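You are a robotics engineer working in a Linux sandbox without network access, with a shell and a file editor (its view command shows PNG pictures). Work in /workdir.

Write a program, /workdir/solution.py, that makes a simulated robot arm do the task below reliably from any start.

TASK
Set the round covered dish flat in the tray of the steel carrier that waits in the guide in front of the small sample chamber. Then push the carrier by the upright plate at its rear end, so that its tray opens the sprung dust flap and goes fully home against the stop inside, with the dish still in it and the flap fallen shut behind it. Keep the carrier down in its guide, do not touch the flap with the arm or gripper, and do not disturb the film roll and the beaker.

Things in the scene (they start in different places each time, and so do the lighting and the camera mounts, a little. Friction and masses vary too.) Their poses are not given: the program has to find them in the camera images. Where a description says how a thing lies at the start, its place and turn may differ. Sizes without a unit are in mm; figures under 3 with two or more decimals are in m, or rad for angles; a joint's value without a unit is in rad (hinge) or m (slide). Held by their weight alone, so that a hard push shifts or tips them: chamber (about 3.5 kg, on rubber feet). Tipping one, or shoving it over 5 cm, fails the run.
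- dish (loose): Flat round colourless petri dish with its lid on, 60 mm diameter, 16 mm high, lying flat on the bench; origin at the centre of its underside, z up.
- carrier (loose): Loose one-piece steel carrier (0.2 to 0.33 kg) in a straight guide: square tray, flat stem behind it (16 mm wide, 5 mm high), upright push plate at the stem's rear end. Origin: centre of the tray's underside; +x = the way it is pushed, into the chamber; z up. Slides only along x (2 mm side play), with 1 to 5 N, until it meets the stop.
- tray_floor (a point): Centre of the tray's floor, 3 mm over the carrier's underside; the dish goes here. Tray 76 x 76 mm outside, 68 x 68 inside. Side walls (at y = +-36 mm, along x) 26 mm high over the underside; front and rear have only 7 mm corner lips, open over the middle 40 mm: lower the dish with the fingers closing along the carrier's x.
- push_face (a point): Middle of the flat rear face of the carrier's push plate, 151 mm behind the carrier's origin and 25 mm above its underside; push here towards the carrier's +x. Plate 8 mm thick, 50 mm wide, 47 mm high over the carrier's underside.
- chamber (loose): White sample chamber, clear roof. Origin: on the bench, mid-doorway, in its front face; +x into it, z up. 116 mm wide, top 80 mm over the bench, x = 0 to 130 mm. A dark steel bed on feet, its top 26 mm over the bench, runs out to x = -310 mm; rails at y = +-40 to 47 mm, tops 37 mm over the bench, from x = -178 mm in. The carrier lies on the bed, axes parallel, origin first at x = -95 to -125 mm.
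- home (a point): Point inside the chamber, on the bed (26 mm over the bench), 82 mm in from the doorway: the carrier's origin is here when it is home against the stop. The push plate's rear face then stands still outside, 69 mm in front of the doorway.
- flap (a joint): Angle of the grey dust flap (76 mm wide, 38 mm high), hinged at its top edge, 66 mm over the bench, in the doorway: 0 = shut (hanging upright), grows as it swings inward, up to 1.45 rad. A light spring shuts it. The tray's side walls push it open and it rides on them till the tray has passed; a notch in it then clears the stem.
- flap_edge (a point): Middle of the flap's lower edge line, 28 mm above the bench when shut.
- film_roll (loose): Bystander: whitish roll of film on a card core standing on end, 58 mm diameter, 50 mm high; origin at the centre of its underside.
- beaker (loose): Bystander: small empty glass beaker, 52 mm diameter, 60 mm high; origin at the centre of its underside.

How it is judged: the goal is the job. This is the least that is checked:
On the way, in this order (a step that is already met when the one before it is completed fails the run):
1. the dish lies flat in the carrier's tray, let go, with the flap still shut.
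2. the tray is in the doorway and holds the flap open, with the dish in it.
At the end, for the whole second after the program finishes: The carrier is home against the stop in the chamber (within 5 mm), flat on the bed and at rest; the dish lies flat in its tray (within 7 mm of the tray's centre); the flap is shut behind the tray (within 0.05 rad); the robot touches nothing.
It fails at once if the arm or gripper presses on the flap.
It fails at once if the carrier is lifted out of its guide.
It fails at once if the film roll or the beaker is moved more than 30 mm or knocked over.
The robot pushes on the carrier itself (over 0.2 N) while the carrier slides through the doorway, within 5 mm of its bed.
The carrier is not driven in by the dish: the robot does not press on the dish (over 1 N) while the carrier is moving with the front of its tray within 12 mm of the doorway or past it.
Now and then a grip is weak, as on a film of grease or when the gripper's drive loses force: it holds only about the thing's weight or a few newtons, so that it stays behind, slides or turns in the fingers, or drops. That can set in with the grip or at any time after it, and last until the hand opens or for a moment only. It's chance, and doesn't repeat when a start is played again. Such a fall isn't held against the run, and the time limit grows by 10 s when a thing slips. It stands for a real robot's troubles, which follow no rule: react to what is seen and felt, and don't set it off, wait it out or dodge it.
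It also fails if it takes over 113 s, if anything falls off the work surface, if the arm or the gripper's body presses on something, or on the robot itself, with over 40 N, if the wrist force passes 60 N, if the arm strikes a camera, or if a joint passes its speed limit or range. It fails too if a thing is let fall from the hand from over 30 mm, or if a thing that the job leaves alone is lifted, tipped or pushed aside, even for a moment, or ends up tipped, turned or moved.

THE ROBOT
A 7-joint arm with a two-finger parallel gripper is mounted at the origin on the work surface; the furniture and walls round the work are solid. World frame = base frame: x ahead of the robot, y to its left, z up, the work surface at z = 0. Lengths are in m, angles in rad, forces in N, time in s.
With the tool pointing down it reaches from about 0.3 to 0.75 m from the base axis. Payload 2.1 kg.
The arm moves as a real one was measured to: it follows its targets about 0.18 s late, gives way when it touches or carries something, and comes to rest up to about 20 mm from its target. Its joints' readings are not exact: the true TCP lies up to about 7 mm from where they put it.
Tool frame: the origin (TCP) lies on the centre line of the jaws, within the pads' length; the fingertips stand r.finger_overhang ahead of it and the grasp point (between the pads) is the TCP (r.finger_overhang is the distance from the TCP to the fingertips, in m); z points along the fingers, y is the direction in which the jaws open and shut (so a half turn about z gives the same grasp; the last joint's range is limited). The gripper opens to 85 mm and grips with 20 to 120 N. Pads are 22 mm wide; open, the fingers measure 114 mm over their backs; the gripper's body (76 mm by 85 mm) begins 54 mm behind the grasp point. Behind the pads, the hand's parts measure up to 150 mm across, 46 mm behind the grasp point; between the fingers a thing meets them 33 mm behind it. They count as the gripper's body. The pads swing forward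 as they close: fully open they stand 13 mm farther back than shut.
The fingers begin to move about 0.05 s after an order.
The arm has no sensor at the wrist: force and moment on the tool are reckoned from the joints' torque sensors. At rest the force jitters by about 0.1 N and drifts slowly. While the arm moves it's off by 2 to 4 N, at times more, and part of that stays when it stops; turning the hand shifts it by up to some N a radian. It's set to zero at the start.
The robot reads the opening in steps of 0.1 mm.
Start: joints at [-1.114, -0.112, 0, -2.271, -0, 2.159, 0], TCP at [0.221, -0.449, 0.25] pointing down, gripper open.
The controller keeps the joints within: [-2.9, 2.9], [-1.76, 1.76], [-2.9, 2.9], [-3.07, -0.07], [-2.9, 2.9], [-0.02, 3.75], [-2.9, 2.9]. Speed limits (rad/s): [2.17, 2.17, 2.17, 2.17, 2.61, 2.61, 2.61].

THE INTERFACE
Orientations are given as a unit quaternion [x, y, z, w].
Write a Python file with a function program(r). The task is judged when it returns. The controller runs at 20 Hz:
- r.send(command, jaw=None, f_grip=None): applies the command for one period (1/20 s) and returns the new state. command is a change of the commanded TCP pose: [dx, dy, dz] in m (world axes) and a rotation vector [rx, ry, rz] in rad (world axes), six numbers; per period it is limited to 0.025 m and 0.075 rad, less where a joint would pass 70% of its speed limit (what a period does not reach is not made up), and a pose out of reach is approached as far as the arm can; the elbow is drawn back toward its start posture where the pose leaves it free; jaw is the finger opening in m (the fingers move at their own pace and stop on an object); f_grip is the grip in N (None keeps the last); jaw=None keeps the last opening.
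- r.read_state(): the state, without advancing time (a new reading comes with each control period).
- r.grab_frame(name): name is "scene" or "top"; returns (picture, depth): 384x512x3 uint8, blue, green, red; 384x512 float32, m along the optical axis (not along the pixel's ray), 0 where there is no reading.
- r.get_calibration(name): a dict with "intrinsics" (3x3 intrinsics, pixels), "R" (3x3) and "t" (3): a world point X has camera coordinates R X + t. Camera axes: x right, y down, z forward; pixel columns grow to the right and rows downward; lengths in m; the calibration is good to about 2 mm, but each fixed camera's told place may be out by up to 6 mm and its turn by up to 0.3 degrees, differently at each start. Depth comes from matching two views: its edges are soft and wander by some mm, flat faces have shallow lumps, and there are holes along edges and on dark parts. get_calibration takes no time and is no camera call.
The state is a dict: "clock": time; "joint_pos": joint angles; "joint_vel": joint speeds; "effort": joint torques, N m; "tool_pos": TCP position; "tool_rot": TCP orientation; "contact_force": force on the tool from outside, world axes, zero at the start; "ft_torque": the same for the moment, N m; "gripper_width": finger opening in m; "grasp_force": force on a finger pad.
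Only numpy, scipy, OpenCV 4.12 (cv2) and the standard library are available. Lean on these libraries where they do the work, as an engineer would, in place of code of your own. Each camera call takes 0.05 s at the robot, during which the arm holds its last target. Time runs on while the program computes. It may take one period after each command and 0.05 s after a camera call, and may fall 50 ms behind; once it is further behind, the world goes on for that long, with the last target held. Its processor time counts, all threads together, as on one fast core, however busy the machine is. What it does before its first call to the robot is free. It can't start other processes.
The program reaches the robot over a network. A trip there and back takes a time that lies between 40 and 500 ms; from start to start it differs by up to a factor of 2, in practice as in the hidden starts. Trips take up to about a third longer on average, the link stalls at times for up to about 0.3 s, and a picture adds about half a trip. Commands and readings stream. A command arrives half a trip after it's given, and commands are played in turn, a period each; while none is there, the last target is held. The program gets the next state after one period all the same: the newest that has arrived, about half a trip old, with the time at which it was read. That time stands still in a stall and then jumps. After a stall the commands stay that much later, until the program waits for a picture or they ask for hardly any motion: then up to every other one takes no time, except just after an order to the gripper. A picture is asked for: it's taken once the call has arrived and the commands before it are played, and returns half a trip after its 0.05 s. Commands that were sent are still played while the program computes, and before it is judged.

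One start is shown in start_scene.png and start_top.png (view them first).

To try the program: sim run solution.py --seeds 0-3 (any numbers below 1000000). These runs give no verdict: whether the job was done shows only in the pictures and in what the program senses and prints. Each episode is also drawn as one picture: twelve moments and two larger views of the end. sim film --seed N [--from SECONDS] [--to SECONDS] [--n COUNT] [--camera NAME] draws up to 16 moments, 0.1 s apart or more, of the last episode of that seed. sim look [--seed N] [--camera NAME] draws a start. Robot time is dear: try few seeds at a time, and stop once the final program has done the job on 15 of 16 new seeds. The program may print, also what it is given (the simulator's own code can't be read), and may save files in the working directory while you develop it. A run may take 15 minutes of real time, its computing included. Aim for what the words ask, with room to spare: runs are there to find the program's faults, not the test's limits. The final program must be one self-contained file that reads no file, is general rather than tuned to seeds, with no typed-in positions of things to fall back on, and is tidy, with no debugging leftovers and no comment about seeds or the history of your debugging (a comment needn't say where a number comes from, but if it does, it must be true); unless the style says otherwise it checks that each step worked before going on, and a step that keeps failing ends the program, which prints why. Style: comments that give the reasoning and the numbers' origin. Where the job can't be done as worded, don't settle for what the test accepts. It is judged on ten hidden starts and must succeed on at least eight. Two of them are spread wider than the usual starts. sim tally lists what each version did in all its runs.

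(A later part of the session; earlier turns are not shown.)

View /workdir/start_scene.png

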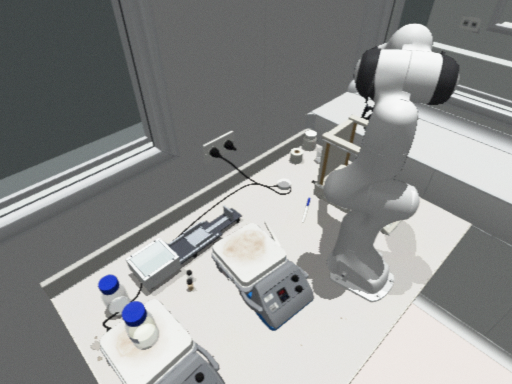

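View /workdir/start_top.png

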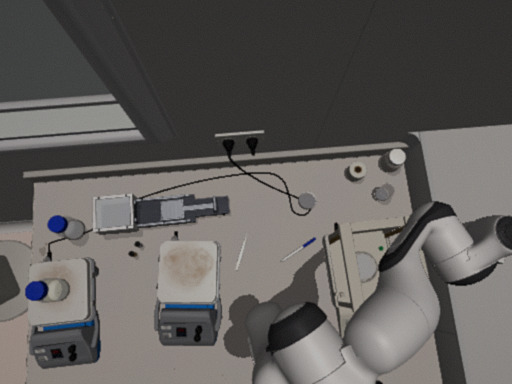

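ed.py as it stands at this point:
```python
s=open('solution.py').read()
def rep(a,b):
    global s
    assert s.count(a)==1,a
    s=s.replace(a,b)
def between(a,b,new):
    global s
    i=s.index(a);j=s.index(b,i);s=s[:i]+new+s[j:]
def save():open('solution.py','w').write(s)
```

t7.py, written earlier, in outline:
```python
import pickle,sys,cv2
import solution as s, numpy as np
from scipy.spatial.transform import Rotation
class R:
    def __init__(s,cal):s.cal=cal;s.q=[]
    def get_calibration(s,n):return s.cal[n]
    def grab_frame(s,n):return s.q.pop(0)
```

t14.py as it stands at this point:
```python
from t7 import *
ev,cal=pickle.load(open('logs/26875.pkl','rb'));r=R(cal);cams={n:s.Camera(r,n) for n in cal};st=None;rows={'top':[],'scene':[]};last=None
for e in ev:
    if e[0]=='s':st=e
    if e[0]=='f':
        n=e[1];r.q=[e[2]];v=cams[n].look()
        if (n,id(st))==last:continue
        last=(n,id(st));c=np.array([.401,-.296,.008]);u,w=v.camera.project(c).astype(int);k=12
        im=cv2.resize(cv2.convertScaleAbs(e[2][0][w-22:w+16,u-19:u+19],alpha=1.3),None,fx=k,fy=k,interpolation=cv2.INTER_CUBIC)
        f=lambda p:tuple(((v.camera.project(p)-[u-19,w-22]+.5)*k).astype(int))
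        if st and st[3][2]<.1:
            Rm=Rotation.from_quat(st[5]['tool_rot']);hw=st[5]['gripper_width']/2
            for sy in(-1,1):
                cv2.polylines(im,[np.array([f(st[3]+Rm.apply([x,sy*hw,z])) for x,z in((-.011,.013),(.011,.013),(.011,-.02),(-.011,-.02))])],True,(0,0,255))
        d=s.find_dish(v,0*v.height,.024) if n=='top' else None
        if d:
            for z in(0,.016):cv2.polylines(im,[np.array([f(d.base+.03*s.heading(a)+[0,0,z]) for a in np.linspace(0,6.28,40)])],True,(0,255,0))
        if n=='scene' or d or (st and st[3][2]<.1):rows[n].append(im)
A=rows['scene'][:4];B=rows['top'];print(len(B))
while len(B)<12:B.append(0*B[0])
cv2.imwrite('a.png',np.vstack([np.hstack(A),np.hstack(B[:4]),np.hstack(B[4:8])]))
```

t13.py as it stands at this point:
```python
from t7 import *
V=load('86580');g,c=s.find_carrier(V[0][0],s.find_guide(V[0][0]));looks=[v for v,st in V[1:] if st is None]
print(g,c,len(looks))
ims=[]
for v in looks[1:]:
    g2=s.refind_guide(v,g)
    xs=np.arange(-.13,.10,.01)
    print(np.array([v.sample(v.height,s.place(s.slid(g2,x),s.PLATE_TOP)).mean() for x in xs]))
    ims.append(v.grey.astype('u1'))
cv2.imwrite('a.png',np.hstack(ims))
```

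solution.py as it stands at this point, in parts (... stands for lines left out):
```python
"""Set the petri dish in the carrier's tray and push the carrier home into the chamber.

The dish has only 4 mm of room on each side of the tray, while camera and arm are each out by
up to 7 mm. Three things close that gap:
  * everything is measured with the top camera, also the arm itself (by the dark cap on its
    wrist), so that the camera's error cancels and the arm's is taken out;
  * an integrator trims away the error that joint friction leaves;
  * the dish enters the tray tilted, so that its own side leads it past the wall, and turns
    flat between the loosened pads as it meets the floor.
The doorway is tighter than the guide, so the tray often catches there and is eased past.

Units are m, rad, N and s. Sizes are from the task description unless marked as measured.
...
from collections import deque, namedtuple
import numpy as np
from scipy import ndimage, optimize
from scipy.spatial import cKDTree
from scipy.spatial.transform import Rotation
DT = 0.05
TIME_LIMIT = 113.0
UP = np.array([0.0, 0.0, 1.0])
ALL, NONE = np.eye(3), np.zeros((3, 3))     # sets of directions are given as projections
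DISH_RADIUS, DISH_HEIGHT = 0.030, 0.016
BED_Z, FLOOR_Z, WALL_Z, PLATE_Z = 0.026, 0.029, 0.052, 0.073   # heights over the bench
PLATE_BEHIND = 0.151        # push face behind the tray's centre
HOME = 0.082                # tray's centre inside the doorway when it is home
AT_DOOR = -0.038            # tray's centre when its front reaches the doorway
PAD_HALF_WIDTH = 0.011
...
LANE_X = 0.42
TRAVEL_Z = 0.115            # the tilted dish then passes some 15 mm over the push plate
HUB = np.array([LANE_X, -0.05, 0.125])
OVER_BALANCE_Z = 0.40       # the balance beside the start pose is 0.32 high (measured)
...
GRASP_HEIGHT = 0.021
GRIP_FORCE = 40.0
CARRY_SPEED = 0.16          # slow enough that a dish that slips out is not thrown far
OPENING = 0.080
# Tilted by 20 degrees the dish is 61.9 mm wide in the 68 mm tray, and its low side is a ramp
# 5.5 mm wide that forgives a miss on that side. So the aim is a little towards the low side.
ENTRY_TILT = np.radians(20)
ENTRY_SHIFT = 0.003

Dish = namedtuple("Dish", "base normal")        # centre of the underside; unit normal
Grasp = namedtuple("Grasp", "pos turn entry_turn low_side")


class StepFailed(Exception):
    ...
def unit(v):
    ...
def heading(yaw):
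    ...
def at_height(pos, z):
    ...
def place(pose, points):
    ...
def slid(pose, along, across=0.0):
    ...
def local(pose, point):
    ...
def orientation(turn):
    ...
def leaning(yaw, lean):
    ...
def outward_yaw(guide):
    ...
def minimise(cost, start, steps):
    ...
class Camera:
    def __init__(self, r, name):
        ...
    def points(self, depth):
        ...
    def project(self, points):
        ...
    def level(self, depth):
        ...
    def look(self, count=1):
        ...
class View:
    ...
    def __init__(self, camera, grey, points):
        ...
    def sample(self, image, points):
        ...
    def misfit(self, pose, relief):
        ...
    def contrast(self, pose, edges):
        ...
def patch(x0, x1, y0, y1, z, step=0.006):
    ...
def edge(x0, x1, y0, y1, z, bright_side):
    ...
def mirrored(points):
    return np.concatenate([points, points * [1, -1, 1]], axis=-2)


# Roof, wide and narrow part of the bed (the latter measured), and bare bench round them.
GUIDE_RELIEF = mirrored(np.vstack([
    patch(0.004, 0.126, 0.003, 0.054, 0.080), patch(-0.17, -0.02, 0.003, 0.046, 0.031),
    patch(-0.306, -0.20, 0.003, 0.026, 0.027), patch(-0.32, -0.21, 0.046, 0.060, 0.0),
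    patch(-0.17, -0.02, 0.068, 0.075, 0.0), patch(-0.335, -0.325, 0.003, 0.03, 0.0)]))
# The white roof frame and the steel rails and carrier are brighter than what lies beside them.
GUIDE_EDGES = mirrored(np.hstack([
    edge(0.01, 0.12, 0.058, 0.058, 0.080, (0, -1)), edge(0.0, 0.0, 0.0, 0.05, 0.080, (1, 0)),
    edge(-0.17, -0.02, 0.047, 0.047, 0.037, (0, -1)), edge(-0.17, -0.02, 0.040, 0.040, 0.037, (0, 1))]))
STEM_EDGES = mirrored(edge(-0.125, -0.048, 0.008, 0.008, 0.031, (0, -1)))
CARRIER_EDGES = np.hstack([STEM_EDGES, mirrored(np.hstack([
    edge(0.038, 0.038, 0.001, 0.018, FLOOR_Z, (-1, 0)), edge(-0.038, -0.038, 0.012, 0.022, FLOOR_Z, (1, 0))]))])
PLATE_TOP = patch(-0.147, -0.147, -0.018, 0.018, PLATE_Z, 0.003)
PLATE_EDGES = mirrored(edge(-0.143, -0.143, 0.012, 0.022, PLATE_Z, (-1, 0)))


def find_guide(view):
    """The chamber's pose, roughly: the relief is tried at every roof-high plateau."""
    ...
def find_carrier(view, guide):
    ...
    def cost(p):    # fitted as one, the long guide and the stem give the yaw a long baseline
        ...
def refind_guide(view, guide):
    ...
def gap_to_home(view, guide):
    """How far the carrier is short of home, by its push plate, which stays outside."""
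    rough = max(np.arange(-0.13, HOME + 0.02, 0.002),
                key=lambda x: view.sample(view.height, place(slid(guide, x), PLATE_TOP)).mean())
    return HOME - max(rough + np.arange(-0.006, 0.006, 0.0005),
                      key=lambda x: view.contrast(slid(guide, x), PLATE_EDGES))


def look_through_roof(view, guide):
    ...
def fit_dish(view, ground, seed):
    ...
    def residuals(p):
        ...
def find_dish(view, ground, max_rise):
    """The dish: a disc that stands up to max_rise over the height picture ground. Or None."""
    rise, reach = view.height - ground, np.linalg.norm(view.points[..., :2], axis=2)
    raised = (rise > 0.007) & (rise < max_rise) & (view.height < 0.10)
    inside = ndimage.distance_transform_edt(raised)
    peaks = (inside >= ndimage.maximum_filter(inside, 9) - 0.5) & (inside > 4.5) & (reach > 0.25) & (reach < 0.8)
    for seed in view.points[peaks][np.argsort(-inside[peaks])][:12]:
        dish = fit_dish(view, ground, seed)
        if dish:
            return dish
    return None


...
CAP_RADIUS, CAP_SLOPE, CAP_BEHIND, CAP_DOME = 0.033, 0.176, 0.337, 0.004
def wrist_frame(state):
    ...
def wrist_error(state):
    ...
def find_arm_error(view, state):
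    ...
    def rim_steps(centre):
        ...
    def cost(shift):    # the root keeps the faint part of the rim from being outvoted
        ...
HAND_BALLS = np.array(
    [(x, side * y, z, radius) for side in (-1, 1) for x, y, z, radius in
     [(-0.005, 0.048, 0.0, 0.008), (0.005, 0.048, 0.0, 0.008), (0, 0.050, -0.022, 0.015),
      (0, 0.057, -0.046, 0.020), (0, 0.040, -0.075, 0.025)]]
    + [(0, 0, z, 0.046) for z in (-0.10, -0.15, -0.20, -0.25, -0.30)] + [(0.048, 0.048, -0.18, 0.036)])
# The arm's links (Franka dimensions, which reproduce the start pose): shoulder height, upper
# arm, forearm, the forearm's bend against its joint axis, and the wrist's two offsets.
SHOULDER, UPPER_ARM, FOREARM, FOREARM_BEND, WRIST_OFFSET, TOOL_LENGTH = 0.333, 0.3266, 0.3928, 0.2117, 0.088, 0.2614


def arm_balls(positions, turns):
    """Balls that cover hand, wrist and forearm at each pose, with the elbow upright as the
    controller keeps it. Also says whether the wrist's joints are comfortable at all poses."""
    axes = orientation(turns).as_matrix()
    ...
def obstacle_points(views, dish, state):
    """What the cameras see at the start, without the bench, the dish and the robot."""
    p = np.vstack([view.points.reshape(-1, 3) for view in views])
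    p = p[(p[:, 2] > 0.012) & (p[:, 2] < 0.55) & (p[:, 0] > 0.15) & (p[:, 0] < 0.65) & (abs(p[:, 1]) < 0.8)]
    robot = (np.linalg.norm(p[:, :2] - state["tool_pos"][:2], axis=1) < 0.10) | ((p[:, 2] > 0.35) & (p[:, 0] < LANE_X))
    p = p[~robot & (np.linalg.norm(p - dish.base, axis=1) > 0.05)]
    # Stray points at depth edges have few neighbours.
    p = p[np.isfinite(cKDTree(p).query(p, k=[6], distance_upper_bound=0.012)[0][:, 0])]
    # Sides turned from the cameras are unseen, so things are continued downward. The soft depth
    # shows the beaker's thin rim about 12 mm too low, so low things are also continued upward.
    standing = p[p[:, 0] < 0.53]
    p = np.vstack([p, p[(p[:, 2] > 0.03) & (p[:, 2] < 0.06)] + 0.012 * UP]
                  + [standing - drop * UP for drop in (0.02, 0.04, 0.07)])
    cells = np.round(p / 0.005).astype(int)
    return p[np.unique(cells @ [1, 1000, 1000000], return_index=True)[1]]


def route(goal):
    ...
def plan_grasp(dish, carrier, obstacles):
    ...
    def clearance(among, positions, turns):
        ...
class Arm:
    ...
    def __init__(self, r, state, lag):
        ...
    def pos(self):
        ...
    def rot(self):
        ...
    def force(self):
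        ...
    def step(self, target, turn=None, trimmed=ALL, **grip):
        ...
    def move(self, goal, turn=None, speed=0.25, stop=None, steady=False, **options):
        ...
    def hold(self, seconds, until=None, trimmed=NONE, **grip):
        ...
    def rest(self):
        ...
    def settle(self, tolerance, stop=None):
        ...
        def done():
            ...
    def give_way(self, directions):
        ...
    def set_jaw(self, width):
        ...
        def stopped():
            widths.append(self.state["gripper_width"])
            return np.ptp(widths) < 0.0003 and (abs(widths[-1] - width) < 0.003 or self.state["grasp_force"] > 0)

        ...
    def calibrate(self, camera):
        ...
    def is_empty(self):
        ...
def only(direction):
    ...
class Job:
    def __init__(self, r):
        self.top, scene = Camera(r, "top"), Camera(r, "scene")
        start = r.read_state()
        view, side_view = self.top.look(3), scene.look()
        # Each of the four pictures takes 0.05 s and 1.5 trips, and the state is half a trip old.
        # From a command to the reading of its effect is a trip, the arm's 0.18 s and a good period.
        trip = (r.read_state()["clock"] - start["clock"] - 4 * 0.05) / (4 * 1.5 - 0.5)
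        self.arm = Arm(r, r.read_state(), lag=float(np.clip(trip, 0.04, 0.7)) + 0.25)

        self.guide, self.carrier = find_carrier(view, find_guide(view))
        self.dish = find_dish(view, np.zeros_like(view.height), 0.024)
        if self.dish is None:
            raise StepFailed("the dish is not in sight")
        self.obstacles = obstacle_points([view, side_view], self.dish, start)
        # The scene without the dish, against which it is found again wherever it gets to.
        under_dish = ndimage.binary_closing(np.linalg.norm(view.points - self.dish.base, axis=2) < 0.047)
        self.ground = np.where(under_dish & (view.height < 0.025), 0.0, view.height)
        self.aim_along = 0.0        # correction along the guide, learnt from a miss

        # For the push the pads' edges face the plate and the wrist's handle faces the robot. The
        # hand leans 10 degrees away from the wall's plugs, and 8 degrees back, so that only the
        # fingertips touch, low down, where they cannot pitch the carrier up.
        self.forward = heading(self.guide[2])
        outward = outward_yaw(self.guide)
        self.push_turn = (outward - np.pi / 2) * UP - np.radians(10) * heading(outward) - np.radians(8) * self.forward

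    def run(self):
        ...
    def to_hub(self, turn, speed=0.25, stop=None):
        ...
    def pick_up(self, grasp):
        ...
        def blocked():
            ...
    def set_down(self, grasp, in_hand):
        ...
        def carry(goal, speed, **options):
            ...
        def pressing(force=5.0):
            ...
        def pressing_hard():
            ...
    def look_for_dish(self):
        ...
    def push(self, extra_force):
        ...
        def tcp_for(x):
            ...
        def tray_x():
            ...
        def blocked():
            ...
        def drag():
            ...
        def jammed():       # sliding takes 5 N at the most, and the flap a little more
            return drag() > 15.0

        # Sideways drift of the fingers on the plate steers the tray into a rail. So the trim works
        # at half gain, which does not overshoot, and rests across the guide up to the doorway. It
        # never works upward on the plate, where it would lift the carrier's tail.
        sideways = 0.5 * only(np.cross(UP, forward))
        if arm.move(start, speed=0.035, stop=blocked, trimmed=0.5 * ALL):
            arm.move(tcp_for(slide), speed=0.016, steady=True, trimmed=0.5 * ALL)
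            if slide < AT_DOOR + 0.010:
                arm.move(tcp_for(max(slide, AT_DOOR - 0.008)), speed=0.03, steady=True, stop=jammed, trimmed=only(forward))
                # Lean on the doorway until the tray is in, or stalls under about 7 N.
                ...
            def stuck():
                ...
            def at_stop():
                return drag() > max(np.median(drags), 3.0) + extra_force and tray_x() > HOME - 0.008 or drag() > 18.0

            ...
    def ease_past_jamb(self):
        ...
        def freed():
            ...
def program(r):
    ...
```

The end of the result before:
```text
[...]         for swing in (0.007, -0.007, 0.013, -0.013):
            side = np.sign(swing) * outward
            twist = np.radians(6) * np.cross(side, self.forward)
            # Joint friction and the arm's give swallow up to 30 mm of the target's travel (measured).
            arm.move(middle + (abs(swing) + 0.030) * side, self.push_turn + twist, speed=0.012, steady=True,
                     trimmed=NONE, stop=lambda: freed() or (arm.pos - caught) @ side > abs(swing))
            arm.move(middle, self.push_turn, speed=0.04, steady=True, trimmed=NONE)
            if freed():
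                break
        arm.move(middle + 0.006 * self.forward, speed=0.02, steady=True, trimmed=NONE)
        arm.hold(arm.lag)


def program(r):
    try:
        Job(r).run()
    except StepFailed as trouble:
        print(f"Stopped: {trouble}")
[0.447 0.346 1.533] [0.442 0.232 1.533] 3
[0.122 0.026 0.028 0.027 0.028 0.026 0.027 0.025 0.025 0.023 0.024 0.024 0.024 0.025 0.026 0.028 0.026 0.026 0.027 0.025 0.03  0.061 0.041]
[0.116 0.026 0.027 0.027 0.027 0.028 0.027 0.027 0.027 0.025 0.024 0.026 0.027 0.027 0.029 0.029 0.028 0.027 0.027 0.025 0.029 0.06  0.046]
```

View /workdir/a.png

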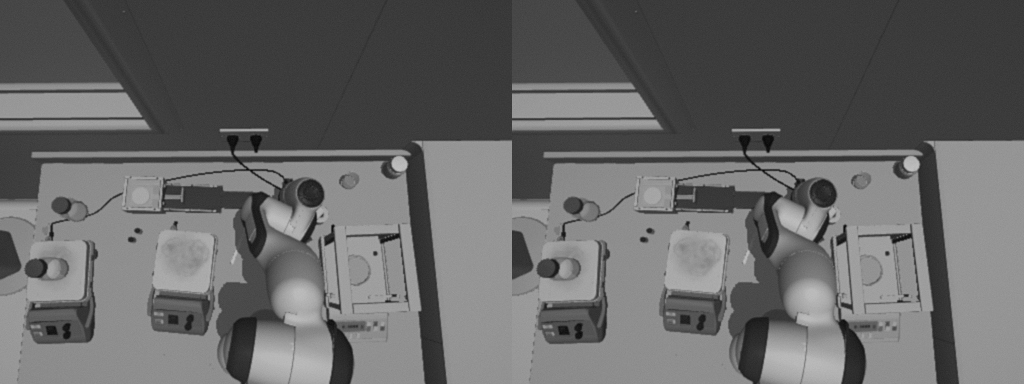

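```bash
cd /workdir && python3 - <<'E'
from ed import *
rep('''    rough = max(np.arange(-0.13, HOME + 0.02, 0.002),
                key=lambda x: view.sample(view.height, place(slid(guide, x), PLATE_TOP)).mean())
''','''    # The withdrawn arm can hide the rear of the bed; neither it nor its soft outline is the plate.
    height = np.where(ndimage.binary_dilation(view.height > 0.10, iterations=3), 0.0, view.height)
    rough = max(np.arange(-0.13, HOME + 0.02, 0.002),
                key=lambda x: view.sample(height, place(slid(guide, x), PLATE_TOP)).mean())
''')
rep("ENTRY_SHIFT = 0.003","ENTRY_SHIFT = 0.0025")
rep('''    wrist), so that the camera's error cancels and the arm's is taken out;''','''    wrist, plus a fixed correction below it), so that the camera's error cancels and the arm's is
    taken out;''')
save()
E
cat > t14.py <<'E'
from t7 import *
import glob,os
for f in sorted(glob.glob('logs/*.pkl'),key=os.path.getmtime):
    k=f[5:-4]
    try:
        V=load(k);g,c=s.find_carrier(V[0][0],s.find_guide(V[0][0]));looks=[v for v,st in V[1:] if st is None]
        v=looks[-1];g2=s.refind_guide(v,g);print(k,g,c,'gap %.1f'%(1e3*s.gap_to_home(v,g2)))
    except Exception as e:print(k,e)
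E
python3 t14.py; cat off.py; python3 off.py | tail -30
```

```text
94299 list index out of range
4803 [0.483 0.431 1.519] [0.478 0.331 1.519] gap -0.0
90583 [0.449 0.449 1.556] [0.447 0.334 1.556] gap 0.5
18579 [0.483 0.361 1.605] [0.487 0.24  1.605] gap 1.5
67350 [0.456 0.344 1.577] [0.457 0.249 1.577] gap 0.5
93349 [0.472 0.378 1.561] [0.471 0.256 1.561] gap -0.5
89453 [0.487 0.441 1.541] [0.484 0.332 1.541] gap 1.5
12001 [0.473 0.395 1.647] [0.481 0.291 1.647] gap 1.0
53146 [0.468 0.444 1.571] [0.468 0.339 1.571] gap 0.5
43995 [0.481 0.353 1.542] [0.478 0.24  1.542] gap 0.5
26875 [0.438 0.365 1.555] [0.436 0.243 1.555] gap 68.0
90658 [0.472 0.323 1.573] [0.472 0.204 1.573] gap 0.5
77056 [0.439 0.424 1.532] [0.435 0.319 1.532] gap -0.5
12729 [0.443 0.446 1.525] [0.438 0.327 1.525] gap -0.0
98333 [0.485 0.407 1.529] [0.481 0.3   1.529] gap -0.0
86580 [0.447 0.346 1.533] [0.442 0.232 1.533] gap 0.5
56012 [0.459 0.409 1.534] [0.456 0.314 1.534] gap -0.5
import pickle,glob,time,sys
import solution as s, numpy as np
np.set_printoptions(precision=3,suppress=True,linewidth=200)
class R:
    def __init__(s,o):s.o=o;s.i=0
    def get_calibration(s,n):return s.o[n+'_cal']
    def read_state(s):return dict(s.o['state'],clock=s.i*.4)
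    def grab_frame(s,n):s.i+=1;return s.o[n][s.i%len(s.o[n])]
for f in sorted(glob.glob('data/*.pkl')):
    o=pickle.load(open(f,'rb'));t=time.process_time()
    try:
        j=s.Job(R(o));t1=time.process_time();g=s.plan_grasp(j.dish,j.carrier,j.obstacles)
    except s.StepFailed as e:print(f,e);continue
    t2=time.process_time()
    way=np.array([g.pos,g.pos+.03*s.UP,s.at_height(g.pos,.115)]);c,r,ok=s.arm_balls(way,np.array([g.turn]*3));d=s.cKDTree(j.obstacles[j.obstacles[:,2]>.012]).query(c)[0]-r
    way=np.array([s.at_height(j.carrier,z) for z in(.05,.1)]);c,r,ok=s.arm_balls(way,np.array([g.entry_turn]*2));d2=s.cKDTree(j.obstacles[j.obstacles[:,2]>.09]).query(c)[0]-r
    print(f[5:],j.guide,s.local(j.guide,s.at_height(j.carrier,0))[:2]*1e3,j.dish.base,np.degrees(g.turn).round(),np.degrees(g.entry_turn).round(),'room %.0f/%d %.0f/%d'%(d.min()*1e3,d.min(0).argmin(),d2.min()*1e3,d2.min(0).argmin()),'%.2f %.2f'%(t1-t,t2-t1))
c0.pkl [0.483 0.361 1.605] [-120.957   -0.062] [ 0.417 -0.16   0.   ] [20.  2.  6.] [0. 0. 2.] room 29/1 25/15 0.36 0.16
c1.pkl [0.439 0.424 1.532] [-105.482   -0.047] [ 0.495 -0.253  0.   ] [-18.  -8.  23.] [ 0. -0. -2.] room 16/16 57/15 0.33 0.33
c12101.pkl [0.473 0.395 1.647] [-104.33    0.07] [ 0.395 -0.175  0.   ] [20.  2.  6.] [0. 0. 4.] room 39/5 23/15 0.35 0.15
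c12829.pkl [0.443 0.446 1.525] [-118.958   -0.156] [ 0.412 -0.332  0.   ] [15. 13. 40.] [ 0. -0. -3.] room 22/9 54/15 0.34 0.30
c2.pkl [0.436 0.352 1.654] [-114.679   -0.156] [ 0.425 -0.278  0.   ] [20.  2.  6.] [0. 0. 5.] room 22/14 63/15 0.32 0.17
c23581.pkl [0.422 0.44  1.597] [-110.19    -0.086] [ 0.422 -0.439  0.   ] [13. 15. 49.] [0. 0. 2.] room 12/8 59/15 0.32 0.24
c26975.pkl [0.438 0.365 1.555] [-121.638   -0.086] [ 0.401 -0.3    0.   ] [20. -1. -3.] [ 0. -0. -1.] room 31/8 70/15 0.34 0.18
c3.pkl [0.483 0.431 1.519] [-99.815  -0.125] [ 0.409 -0.29   0.   ] [ 13.  -7. -29.] [-5.  0. -3.] room 24/16 29/15 0.30 0.31
c33308.pkl [0.438 0.341 1.596] [-106.418   -0.102] [ 0.501 -0.208  0.   ] [-18.  -8.  23.] [0. 0. 1.] room 31/16 57/15 0.31 0.20
c4.pkl [0.472 0.378 1.561] [-122.341   -0.039] [ 0.401 -0.214  0.   ] [ 20.  -4. -11.] [ 0. -0. -1.] room 20/10 45/15 0.30 0.27
c44095.pkl [0.481 0.353 1.542] [-113.553   -0.062] [ 0.456 -0.114  0.   ] [-15. -13.  40.] [ 0. -0. -2.] room 25/1 35/15 0.32 0.18
c45125.pkl [0.437 0.317 1.609] [-110.611    0.148] [ 0.432 -0.368  0.   ] [15.  1.  6.] [-5. -0.  2.] room 24/15 55/15 0.31 0.22
c5.pkl [0.456 0.348 1.527] [-105.163   -0.023] [ 0.498 -0.185  0.   ] [-18.  -8.  23.] [ 0. -0. -3.] room 20/10 61/15 0.34 0.30
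c51015.pkl [0.452 0.364 1.532] [-105.282   -0.062] [ 0.403 -0.263  0.   ] [ 14. -14. -46.] [ 0. -0. -2.] room 15/0 61/15 0.36 0.17
c52319.pkl [0.457 0.437 1.533] [-105.099   -0.078] [ 0.442 -0.401  0.   ] [15.  1.  6.] [-5.  0. -2.] room 20/8 54/15 0.30 0.23
c53246.pkl [0.469 0.444 1.571] [-105.321   -0.078] [ 0.418 -0.288  0.   ] [14.  6. 23.] [-5. -0.  0.] room 20/8 36/15 0.31 0.28
c55041.pkl [0.473 0.435 1.574] [-123.981   -0.148] [ 0.428 -0.324  0.   ] [15. -1. -3.] [-5. -0.  0.] room 20/8 28/15 0.30 0.17
c56112.pkl [0.459 0.409 1.534] [-94.77   -0.008] [ 0.389 -0.212  0.   ] [ 20.  -4. -11.] [ 0. -0. -2.] room 30/10 37/15 0.30 0.30
c86680.pkl [0.447 0.346 1.533] [-114.585   -0.016] [ 0.413 -0.267  0.   ] [ 16. -12. -37.] [ 0. -0. -2.] room 19/4 58/15 0.31 0.16
c89553.pkl [0.487 0.441 1.541] [-109.581   -0.031] [ 0.455 -0.263  0.   ] [  9.  -3. -20.] [-10.   0.  -2.] room 15/8 36/15 0.29 0.16
c90758.pkl [0.471 0.323 1.574] [-119.343   -0.234] [ 0.397 -0.448  0.   ] [16. 19. 49.] [5. 0. 0.] room 5/18 10/15 0.29 0.27
c98433.pkl [0.485 0.406 1.529] [-106.585   -0.055] [ 0.486 -0.257  0.   ] [  7.  -7. -46.] [-10.   0.  -2.] room 19/3 43/15 0.29 0.30
```

```bash
cd /workdir && sed -i "s/86580/26875/;s/looks\[1:\]/looks[-2:]/" t13.py && python3 t13.py; ls -l --time-style=full-iso logs | sort -k7 | tail -9; sim tally | tail -30
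```

View /workdir/a.png

```text
[0.438 0.365 1.555] [0.436 0.243 1.555] 6
[0.032 0.064 0.031 0.03  0.03  0.028 0.028 0.027 0.027 0.028 0.028 0.029 0.029 0.029 0.028 0.029 0.029 0.026 0.026 0.022 0.025 0.024 0.025]
[0.42  0.414 0.4   0.368 0.371 0.32  0.298 0.294 0.294 0.329 0.312 0.208 0.08  0.032 0.029 0.03  0.029 0.027 0.025 0.023 0.024 0.024 0.025]
-rw-r--r-- 1 agent agent 13137448 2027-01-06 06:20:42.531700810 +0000 53146.pkl
-rw-r--r-- 1 agent agent 13138241 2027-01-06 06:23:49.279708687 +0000 43995.pkl
-rw-r--r-- 1 agent agent 26788617 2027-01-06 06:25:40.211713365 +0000 26875.pkl
-rw-r--r-- 1 agent agent 13112489 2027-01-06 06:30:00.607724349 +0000 90658.pkl
-rw-r--r-- 1 agent agent 13090240 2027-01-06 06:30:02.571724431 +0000 77056.pkl
-rw-r--r-- 1 agent agent 13134115 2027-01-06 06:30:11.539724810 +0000 12729.pkl
-rw-r--r-- 1 agent agent 13255516 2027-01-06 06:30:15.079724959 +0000 98333.pkl
-rw-r--r-- 1 agent agent 14759484 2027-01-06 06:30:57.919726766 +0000 86580.pkl
-rw-r--r-- 1 agent agent 17563870 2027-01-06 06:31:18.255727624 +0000 56012.pkl
versions 1-4: 26 runs
version 5, ex2.py: 1 runs, on seeds 1; peak wrist force 3 N, highest fall 0 mm, largest shift of a thing to be left alone 0 mm
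version 6, dev.py: 3 runs, on seeds 0,2-3; peak wrist force 11 N, highest fall 3 mm, largest shift of a thing to be left alone 0 mm
version 7, dev.py: 3 runs, on seeds 2-3,5; peak wrist force 13 N, highest fall 0 mm, largest shift of a thing to be left alone 0 mm
version 8, ex3.py: 3 runs, on seeds 2-3,5; peak wrist force 12 N, highest fall 0 mm, largest shift of a thing to be left alone 0 mm
version 9, ex3.py: 2 runs, on seeds 3,5; peak wrist force 8 N, highest fall 0 mm, largest shift of a thing to be left alone 0 mm
version 10, ex3.py: 4 runs, on seeds 3,5-7; peak wrist force 14 N, highest fall 0 mm, largest shift of a thing to be left alone 0 mm
version 11, ex4.py: 4 runs, on seeds 3,5-7; peak wrist force 15 N, highest fall 45 mm, largest shift of a thing to be left alone 0 mm
version 12, dev.py: 8 runs, on seeds 10-17; peak wrist force 15 N, highest fall 1 mm, largest shift of a thing to be left alone 0 mm
version 13, dev.py: 4 runs, on seeds 11-12,15,17; peak wrist force 18 N, highest fall 1 mm, largest shift of a thing to be left alone 0 mm
version 14, ex3.py: 1 runs, on seeds 13; peak wrist force 8 N, highest fall 0 mm, largest shift of a thing to be left alone 0 mm
version 15, ex3.py: 2 runs, on seeds 11,14; peak wrist force 11 N, highest fall 0 mm, largest shift of a thing to be left alone 0 mm
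version 16, dev.py: 6 runs, on seeds 2,11,15,17-19; peak wrist force 16 N, highest fall 58 mm, largest shift of a thing to be left alone 0 mm
The program as it stands hasn't run.
```

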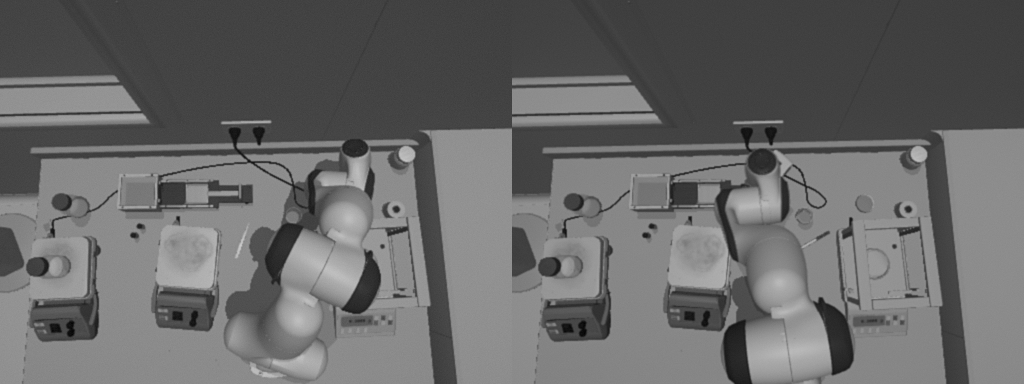

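```bash
cd /workdir && awk 'length>110{print FILENAME": "FNR": "length}' solution.py; python3 -m pyflakes solution.py 2>&1 | head; python3 - <<'E'
import re,collections
t=open('/workdir/solution.py').read()
c=collections.Counter(re.findall(r'[A-Za-z_]\w+',t))
print([n for n in re.findall(r'def (\w+)',t)+re.findall(r'\b[A-Z_]{3,}\b',t) if c[n]==1])
E
sed -n 1,15p solution.py; grep -n -i -e seed solution.py
```

```text
solution.py: 215: 112
solution.py: 320: 113
solution.py: 391: 116
solution.py: 423: 119
solution.py: 579: 113
solution.py: 633: 118
solution.py: 822: 123
solution.py: 838: 117
['program']
"""Set the petri dish in the carrier's tray and push the carrier home into the chamber.

The dish has only 4 mm of room on each side of the tray, while camera and arm are each out by
up to 7 mm. Three things close that gap:
  * everything is measured with the top camera, also the arm itself (by the dark cap on its
    wrist, plus a fixed correction below it), so that the camera's error cancels and the arm's is
    taken out;
  * an integrator trims away the error that joint friction leaves;
  * the dish enters the tray tilted, so that its own side leads it past the wall, and turns
    flat between the loosened pads as it meets the floor.
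The doorway is tighter than the guide, so the tray often catches there and is eased past.

Units are m, rad, N and s. Sizes are from the task description unless marked as measured.
"""
from collections import deque, namedtuple
284:def fit_dish(view, ground, seed):
285:    """Fit a soft-edged disc, which may be tilted, to the heights round the point seed.
287:    near = np.linalg.norm(view.points[..., :2] - seed[:2], axis=2) < 0.045
288:    near &= view.height < seed[2] + 0.04
304:    fit = optimize.least_squares(residuals, [*seed, 0, 0, DISH_RADIUS], loss="soft_l1", f_scale=0.002,
321:    for seed in view.points[peaks][np.argsort(-inside[peaks])][:12]:
322:        dish = fit_dish(view, ground, seed)
```

```bash
cd /workdir && python3 - <<'E'
import ed
from ed import *
ed.s=ed.s.replace("seed","guess")
rep('''    edge(-0.17, -0.02, 0.047, 0.047, 0.037, (0, -1)), edge(-0.17, -0.02, 0.040, 0.040, 0.037, (0, 1))]))''','''    edge(-0.17, -0.02, 0.047, 0.047, 0.037, (0, -1)),
    edge(-0.17, -0.02, 0.040, 0.040, 0.037, (0, 1))]))''')
rep('''    edge(0.038, 0.038, 0.001, 0.018, FLOOR_Z, (-1, 0)), edge(-0.038''','''    edge(0.038, 0.038, 0.001, 0.018, FLOOR_Z, (-1, 0)),
    edge(-0.038''')
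rep('''(inside > 4.5) & (reach > 0.25) & (reach < 0.8)''','''(inside > 4.5)
    peaks &= (reach > 0.25) & (reach < 0.8)''')
rep('''SHOULDER, UPPER_ARM, FOREARM, FOREARM_BEND, WRIST_OFFSET, TOOL_LENGTH = 0.333, 0.3266, 0.3928, 0.2117, 0.088, 0.2614''','''SHOULDER, UPPER_ARM, FOREARM, FOREARM_BEND = 0.333, 0.3266, 0.3928, 0.2117
WRIST_OFFSET, TOOL_LENGTH = 0.088, 0.2614''')
rep('''axis=1) < 0.10) | ((p[:, 2] > 0.35) & (p[:, 0] < LANE_X))''','''axis=1) < 0.10
    robot |= (p[:, 2] > 0.35) & (p[:, 0] < LANE_X)''')
rep('''    robot = (np.linalg.norm(p[:, :2]''','''    robot = np.linalg.norm(p[:, :2]''')
rep('''            return np.ptp(widths) < 0.0003 and (abs(widths[-1] - width) < 0.003 or self.state["grasp_force"] > 0)''','''            arrived = abs(widths[-1] - width) < 0.003 or self.state["grasp_force"] > 0
            return arrived and np.ptp(widths) < 0.0003''')
rep('''        self.push_turn = (outward - np.pi / 2) * UP - np.radians(10) * heading(outward) - np.radians(8) * self.forward''','''        lean = -np.radians(10) * heading(outward) - np.radians(8) * self.forward
        self.push_turn = (outward - np.pi / 2) * UP + lean''')
rep('''speed=0.03, steady=True, stop=jammed, trimmed=only(forward))''','''speed=0.03, steady=True, stop=jammed,
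                         trimmed=only(forward))''')
rep('''                return drag() > max(np.median(drags), 3.0) + extra_force and tray_x() > HOME - 0.008 or drag() > 18.0''','''                stalled = drag() > max(np.median(drags), 3.0) + extra_force
                return (stalled and tray_x() > HOME - 0.008) or drag() > 18.0''')
rep('''    wrist, plus a fixed correction below it), so that the camera's error cancels and the arm's is
    taken out;''','''    wrist, plus a fixed correction for the wrist's joints), so that the camera's error cancels
    and the arm's is taken out;''')
save()
E
awk 'length>110{print FNR": "length}' solution.py; python3 off.py | head -3; md5sum solution.py; sim run solution.py --seeds 100-103
```

```text
c0.pkl [0.483 0.361 1.605] [-120.957   -0.062] [ 0.417 -0.16   0.   ] [20.  2.  6.] [0. 0. 2.] room 29/1 25/15 0.35 0.15
c1.pkl [0.439 0.424 1.532] [-105.482   -0.047] [ 0.495 -0.253  0.   ] [-18.  -8.  23.] [ 0. -0. -2.] room 16/16 57/15 0.31 0.32
c12101.pkl [0.473 0.395 1.647] [-104.33    0.07] [ 0.395 -0.175  0.   ] [20.  2.  6.] [0. 0. 4.] room 39/5 23/15 0.33 0.15
f1d56187ebe7f36631e337874c624955  solution.py
seed 100: ran (54.62 s, 0.54 s of it while the program computed)
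  peaks (forces smoothed over 0.04 s; joint_speed as a share of its limit): {'wrist_N': 11.26, 'joint_speed': 0.4}
  printed:
    35 s: dish -0.2 mm along and 0.9 mm across from the tray's centre, flat in the tray
    53 s: the carrier is home (gap -0.0 mm), the flap is down and the dish is 1.0 mm from home
seed 101: ran (54.34 s, 0.7 s of it while the program computed)
  peaks (forces smoothed over 0.04 s; joint_speed as a share of its limit): {'wrist_N': 10.97, 'joint_speed': 0.4}
  printed:
    33 s: dish 1.8 mm along and 1.2 mm across from the tray's centre, flat in the tray
    52 s: the carrier is home (gap 1.0 mm), the flap is down and the dish is 2.8 mm from home
seed 102: ran (51.68 s, 0.63 s of it while the program computed)
  peaks (forces smoothed over 0.04 s; joint_speed as a share of its limit): {'wrist_N': 9.72, 'joint_speed': 0.4}
  printed:
    32 s: dish 0.8 mm along and 2.6 mm across from the tray's centre, flat in the tray
    50 s: the carrier is home (gap -0.0 mm), the flap is down and the dish is 1.4 mm from home
seed 103: ran (56.2 s, 0.59 s of it while the program computed)
  peaks (forces smoothed over 0.04 s; joint_speed as a share of its limit): {'wrist_N': 10.98, 'joint_speed': 0.37}
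  printed:
    36 s: dish -1.2 mm along and -1.0 mm across from the tray's centre, flat in the tray
    54 s: the carrier is home (gap 0.5 mm), the flap is down and the dish is 2.2 mm from home
seed 100 drawn, picture: /workdir/pics/film_71_100.png
seed 101 drawn, picture: /workdir/pics/film_71_101.png
seed 102 drawn, picture: /workdir/pics/film_71_102.png
seed 103 drawn, picture: /workdir/pics/film_71_103.png
4 run
```

View /workdir/pics/film_71_101.png

```bash
cd /workdir && sim run solution.py --seeds 104-107
```

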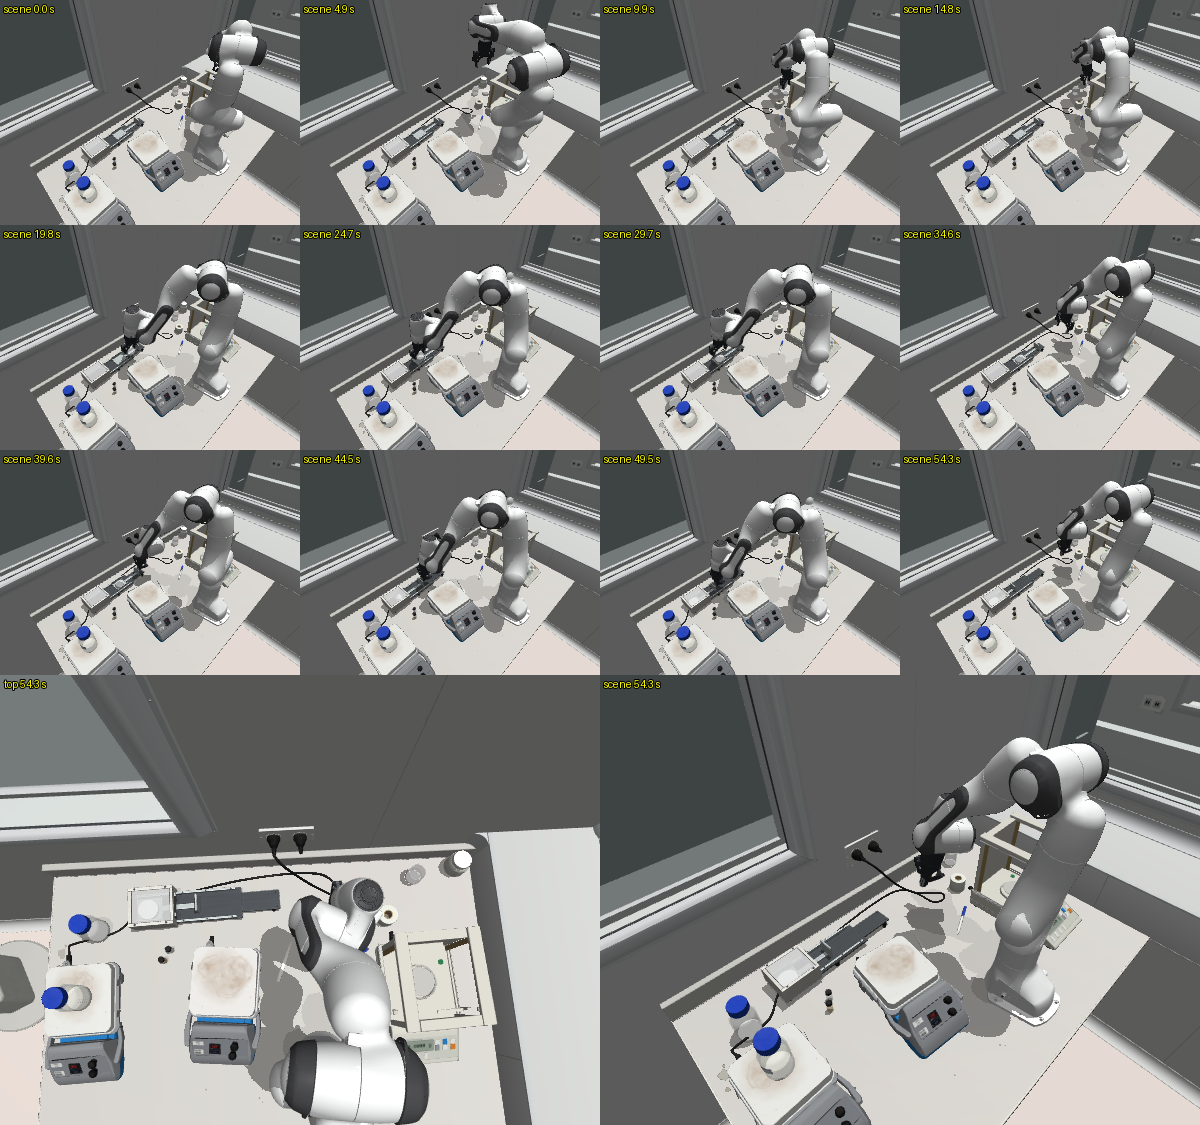

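```text
seed 104: ran (53.9 s, 0.67 s of it while the program computed)
  peaks (forces smoothed over 0.04 s; joint_speed as a share of its limit): {'wrist_N': 12.22, 'joint_speed': 0.41}
  printed:
    34 s: dish 0.3 mm along and 3.0 mm across from the tray's centre, flat in the tray
    52 s: the carrier is home (gap -0.0 mm), the flap is down and the dish is 1.4 mm from home
seed 105: ran (54.72 s, 0.59 s of it while the program computed)
  peaks (forces smoothed over 0.04 s; joint_speed as a share of its limit): {'wrist_N': 8.8, 'joint_speed': 0.4}
  printed:
    34 s: dish 1.9 mm along and 0.6 mm across from the tray's centre, flat in the tray
    53 s: the carrier is home (gap 2.0 mm), the flap is down and the dish is 1.0 mm from home
seed 106: ran (55.28 s, 0.65 s of it while the program computed)
  peaks (forces smoothed over 0.04 s; joint_speed as a share of its limit): {'wrist_N': 8.17, 'joint_speed': 0.41}
  printed:
    35 s: dish 2.5 mm along and 2.7 mm across from the tray's centre, flat in the tray
    53 s: the carrier is home (gap -0.5 mm), the flap is down and the dish is 2.2 mm from home
seed 107: ran (52.0 s, 0.62 s of it while the program computed)
  peaks (forces smoothed over 0.04 s; joint_speed as a share of its limit): {'wrist_N': 7.4, 'joint_speed': 0.42}
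  printed:
    32 s: dish 1.9 mm along and 2.4 mm across from the tray's centre, flat in the tray
    50 s: the carrier is home (gap -0.0 mm), the flap is down and the dish is 2.8 mm from home
seed 104 drawn, picture: /workdir/pics/film_75_104.png
seed 105 drawn, picture: /workdir/pics/film_75_105.png
seed 106 drawn, picture: /workdir/pics/film_75_106.png
seed 107 drawn, picture: /workdir/pics/film_75_107.png
4 run
```

```bash
cd /workdir && sim run solution.py --seeds 108-111
```

```text
seed 108: ran (50.68 s, 0.66 s of it while the program computed)
  peaks (forces smoothed over 0.04 s; joint_speed as a share of its limit): {'wrist_N': 10.85, 'joint_speed': 0.43}
  printed:
    31 s: dish 2.8 mm along and 0.5 mm across from the tray's centre, flat in the tray
    49 s: the carrier is home (gap 0.5 mm), the flap is down and the dish is 2.0 mm from home
seed 109: ran (56.19 s, 0.58 s of it while the program computed)
  peaks (forces smoothed over 0.04 s; joint_speed as a share of its limit): {'wrist_N': 8.88, 'joint_speed': 0.4}
  printed:
    34 s: dish 0.7 mm along and 1.8 mm across from the tray's centre, flat in the tray
    44 s: the tray has caught at the doorway; easing it past
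    54 s: the carrier is home (gap -0.0 mm), the flap is down and the dish is 2.2 mm from home
seed 110: ran (52.56 s, 0.49 s of it while the program computed)
  peaks (forces smoothed over 0.04 s; joint_speed as a share of its limit): {'wrist_N': 10.64, 'joint_speed': 0.41}
  printed:
    31 s: dish 2.8 mm along and 2.2 mm across from the tray's centre, flat in the tray
    51 s: the carrier is home (gap -0.5 mm), the flap is down and the dish is 3.6 mm from home
seed 111: ran (57.87 s, 0.63 s of it while the program computed)
  peaks (forces smoothed over 0.04 s; joint_speed as a share of its limit): {'wrist_N': 14.8, 'joint_speed': 0.43}
  printed:
    34 s: dish -0.7 mm along and 1.2 mm across from the tray's centre, flat in the tray
    44 s: the tray has caught at the doorway; easing it past
    56 s: the carrier is home (gap -0.0 mm), the flap is down and the dish is 1.0 mm from home
seed 108 drawn, picture: /workdir/pics/film_79_108.png
seed 109 drawn, picture: /workdir/pics/film_79_109.png
seed 110 drawn, picture: /workdir/pics/film_79_110.png
seed 111 drawn, picture: /workdir/pics/film_79_111.png
4 run
```

```bash
cd /workdir && sim run solution.py --seeds 112-115; sim tally | tail -3; md5sum solution.py
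python3 - <<'E'
import cv2,glob,numpy as np
ims=[]
for k in range(100,116):
    im=cv2.imread(sorted(glob.glob('pics/film_*_%d.png'%k))[-1])[830:960,110:480]
    im=im.copy();cv2.putText(im,str(k),(3,15),0,.5,(0,255,255));ims.append(im)
cv2.imwrite('a.png',cv2.resize(np.vstack([np.hstack(ims[i:i+2]) for i in range(0,16,2)]),None,fx=1.7,fy=1.7,interpolation=cv2.INTER_CUBIC))
E
```

View /workdir/a.png

```text
seed 112: ran (64.23 s, 0.54 s of it while the program computed)
  peaks (forces smoothed over 0.04 s; joint_speed as a share of its limit): {'wrist_N': 13.23, 'joint_speed': 0.42}
  printed:
    35 s: dish 1.9 mm along and 3.8 mm across from the tray's centre, flat in the tray
    45 s: the tray has caught at the doorway; easing it past
    62 s: the carrier is home (gap 0.5 mm), the flap is down and the dish is 2.8 mm from home
seed 113: ran (53.61 s, 0.59 s of it while the program computed)
  peaks (forces smoothed over 0.04 s; joint_speed as a share of its limit): {'wrist_N': 8.47, 'joint_speed': 0.56}
  printed:
    33 s: dish 2.4 mm along and -2.9 mm across from the tray's centre, flat in the tray
    52 s: the carrier is home (gap 0.5 mm), the flap is down and the dish is 4.5 mm from home
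seed 114: ran (60.38 s, 0.64 s of it while the program computed)
  peaks (forces smoothed over 0.04 s; joint_speed as a share of its limit): {'wrist_N': 11.99, 'joint_speed': 0.37}
  printed:
    32 s: dish 1.6 mm along and 2.2 mm across from the tray's centre, flat in the tray
    42 s: the tray has caught at the doorway; easing it past
    58 s: the carrier is home (gap -1.0 mm), the flap is down and the dish is 1.0 mm from home
seed 115: ran (56.68 s, 0.59 s of it while the program computed)
  peaks (forces smoothed over 0.04 s; joint_speed as a share of its limit): {'wrist_N': 10.19, 'joint_speed': 0.4}
  printed:
    33 s: dish 0.1 mm along and 3.1 mm across from the tray's centre, flat in the tray
    43 s: the tray has caught at the doorway; easing it past
    54 s: the carrier is home (gap 0.5 mm), the flap is down and the dish is 3.6 mm from home
seed 112 drawn, picture: /workdir/pics/film_83_112.png
seed 113 drawn, picture: /workdir/pics/film_83_113.png
seed 114 drawn, picture: /workdir/pics/film_83_114.png
seed 115 drawn, picture: /workdir/pics/film_83_115.png
4 run
version 15, ex3.py: 2 runs, on seeds 11,14; peak wrist force 11 N, highest fall 0 mm, largest shift of a thing to be left alone 0 mm
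version 16, dev.py: 6 runs, on seeds 2,11,15,17-19; peak wrist force 16 N, highest fall 58 mm, largest shift of a thing to be left alone 0 mm
version 17, solution.py as it stands: 16 runs, on seeds 100-115; peak wrist force 15 N, highest fall 2 mm, largest shift of a thing to be left alone 0 mm
f1d56187ebe7f36631e337874c624955  solution.py
```

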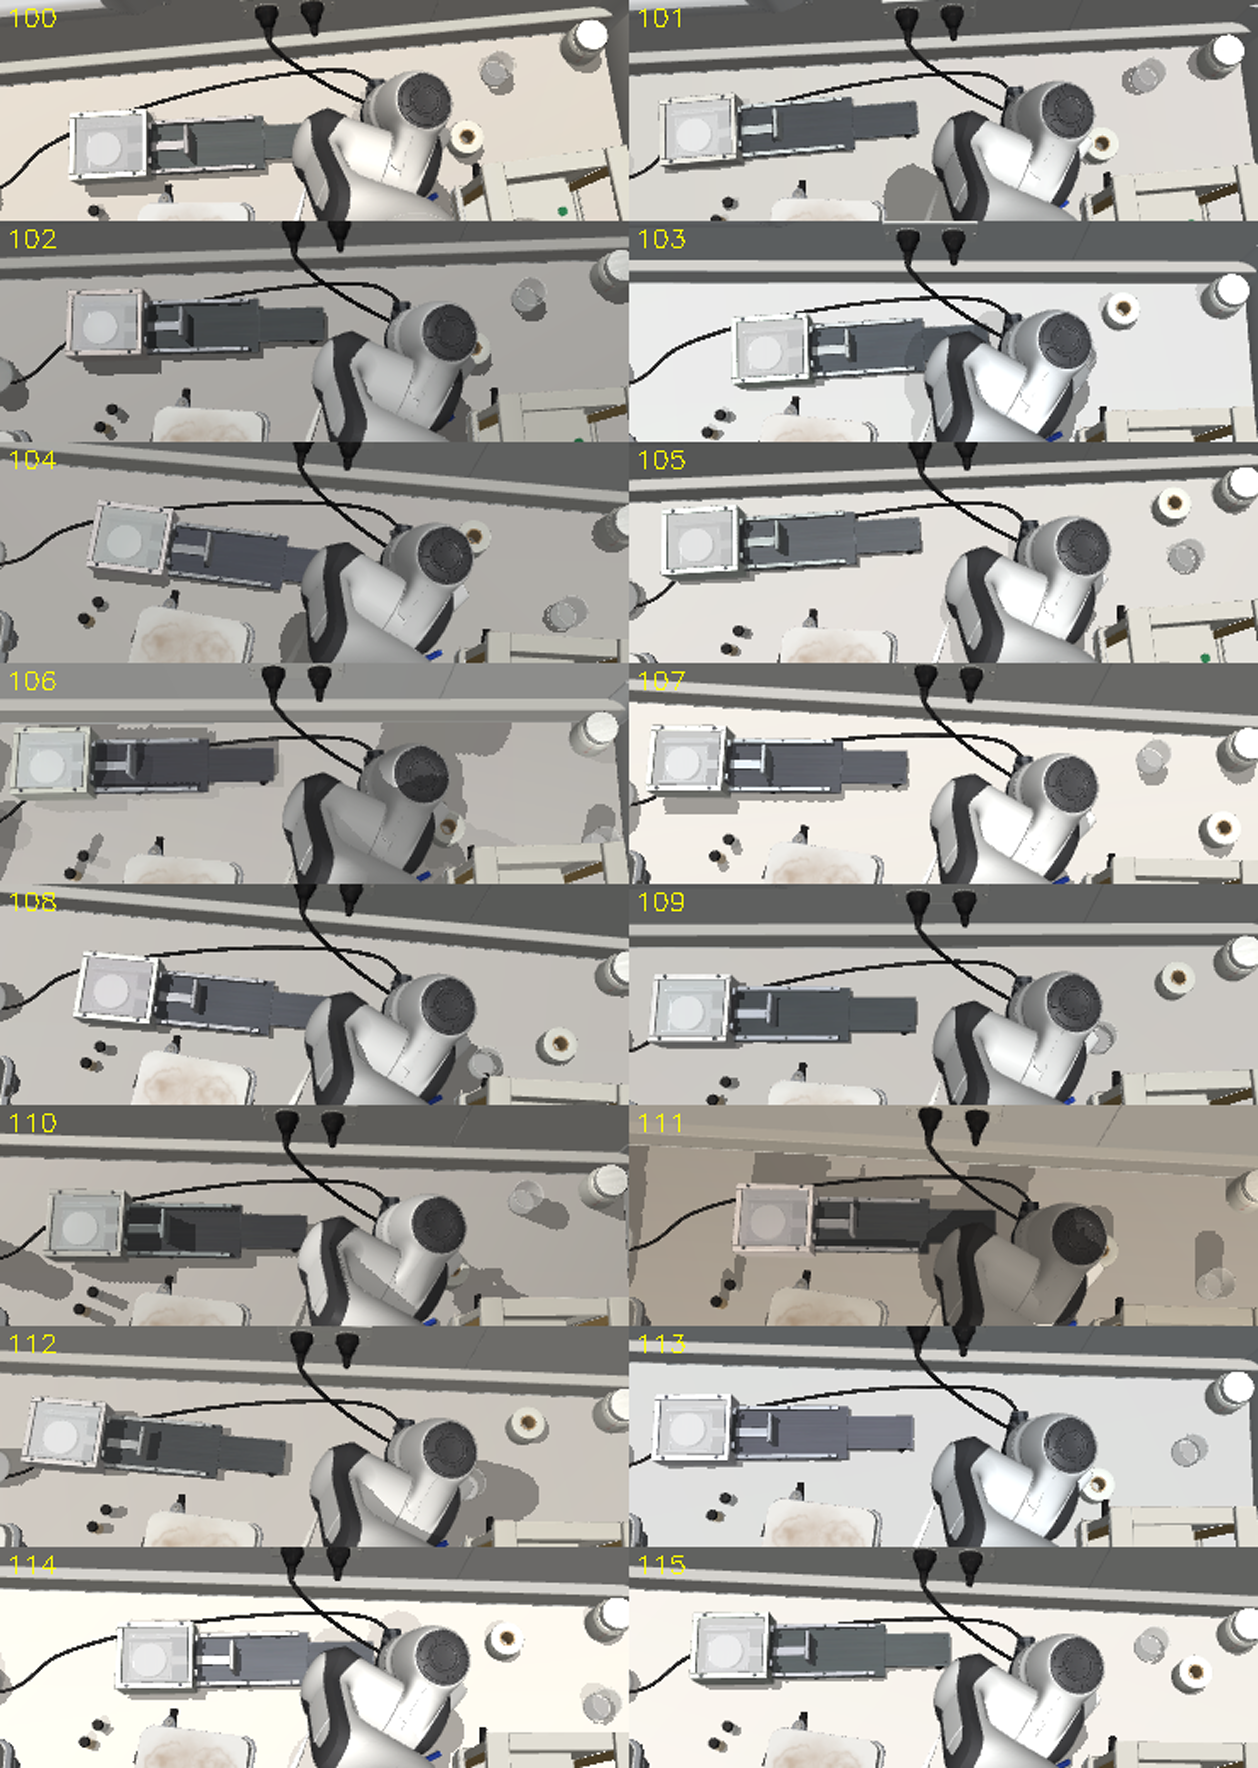

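```bash
cd /workdir && python3 - <<'E'
import pickle,numpy as np
ev,_=pickle.load(open('logs/56012.pkl','rb'));L=[e for e in ev if e[0]=='s'];w0=None
for e in L:
    s=e[5];w=s['gripper_width']
    if s['clock']<45 and (w0 is None or abs(w-w0)>.004):print('%.2f'%s['clock'],e[1],(e[3]*1e3).round(),'w %.1f'%(w*1e3),'f %.0f'%s['grasp_force']);w0=w
E
```

```text
2.30 run [ 221. -439.  248.] w 85.4 f 0
2.80 run [ 221. -439.  248.] w 80.1 f 0
11.79 pick_up [ 389. -212.   21.] w 73.2 f 0
11.85 pick_up [ 389. -212.   21.] w 65.0 f 0
11.89 pick_up [ 389. -213.   21.] w 59.1 f 20
14.30 set_down [421. -77. 117.] w 48.7 f 0
14.40 set_down [423. -63. 118.] w 33.2 f 0
14.45 set_down [424. -58. 119.] w 25.1 f 0
14.49 set_down [424. -56. 119.] w 18.5 f 0
14.55 set_down [425. -54. 119.] w 9.1 f 0
14.57 look_for_dish [425. -54. 119.] w 5.1 f 0
14.62 look_for_dish [424. -53. 119.] w 0.4 f 0
14.95 look_for_dish [427. -53. 118.] w 8.4 f 0
14.99 look_for_dish [426. -53. 118.] w 14.5 f 0
15.05 look_for_dish [424. -53. 119.] w 23.2 f 0
15.15 look_for_dish [421. -54. 120.] w 38.2 f 0
15.20 look_for_dish [421. -54. 121.] w 45.7 f 0
15.25 look_for_dish [420. -54. 121.] w 53.1 f 0
15.29 look_for_dish [420. -54. 122.] w 59.2 f 0
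15.35 look_for_dish [420. -54. 122.] w 67.6 f 0
15.40 look_for_dish [420. -54. 122.] w 74.6 f 0
15.44 look_for_dish [420. -54. 122.] w 79.3 f 0
30.91 pick_up [431. -69.  21.] w 69.7 f 0
30.96 pick_up [431. -69.  21.] w 62.7 f 0
31.01 pick_up [432. -69.  22.] w 58.2 f 43
44.41 set_down [450. 314.  50.] w 62.4 f 0
44.44 set_down [450. 314.  50.] w 66.8 f 0
44.51 set_down [450. 314.  50.] w 75.9 f 0
44.62 set_down [450. 314.  50.] w 80.0 f 0
```

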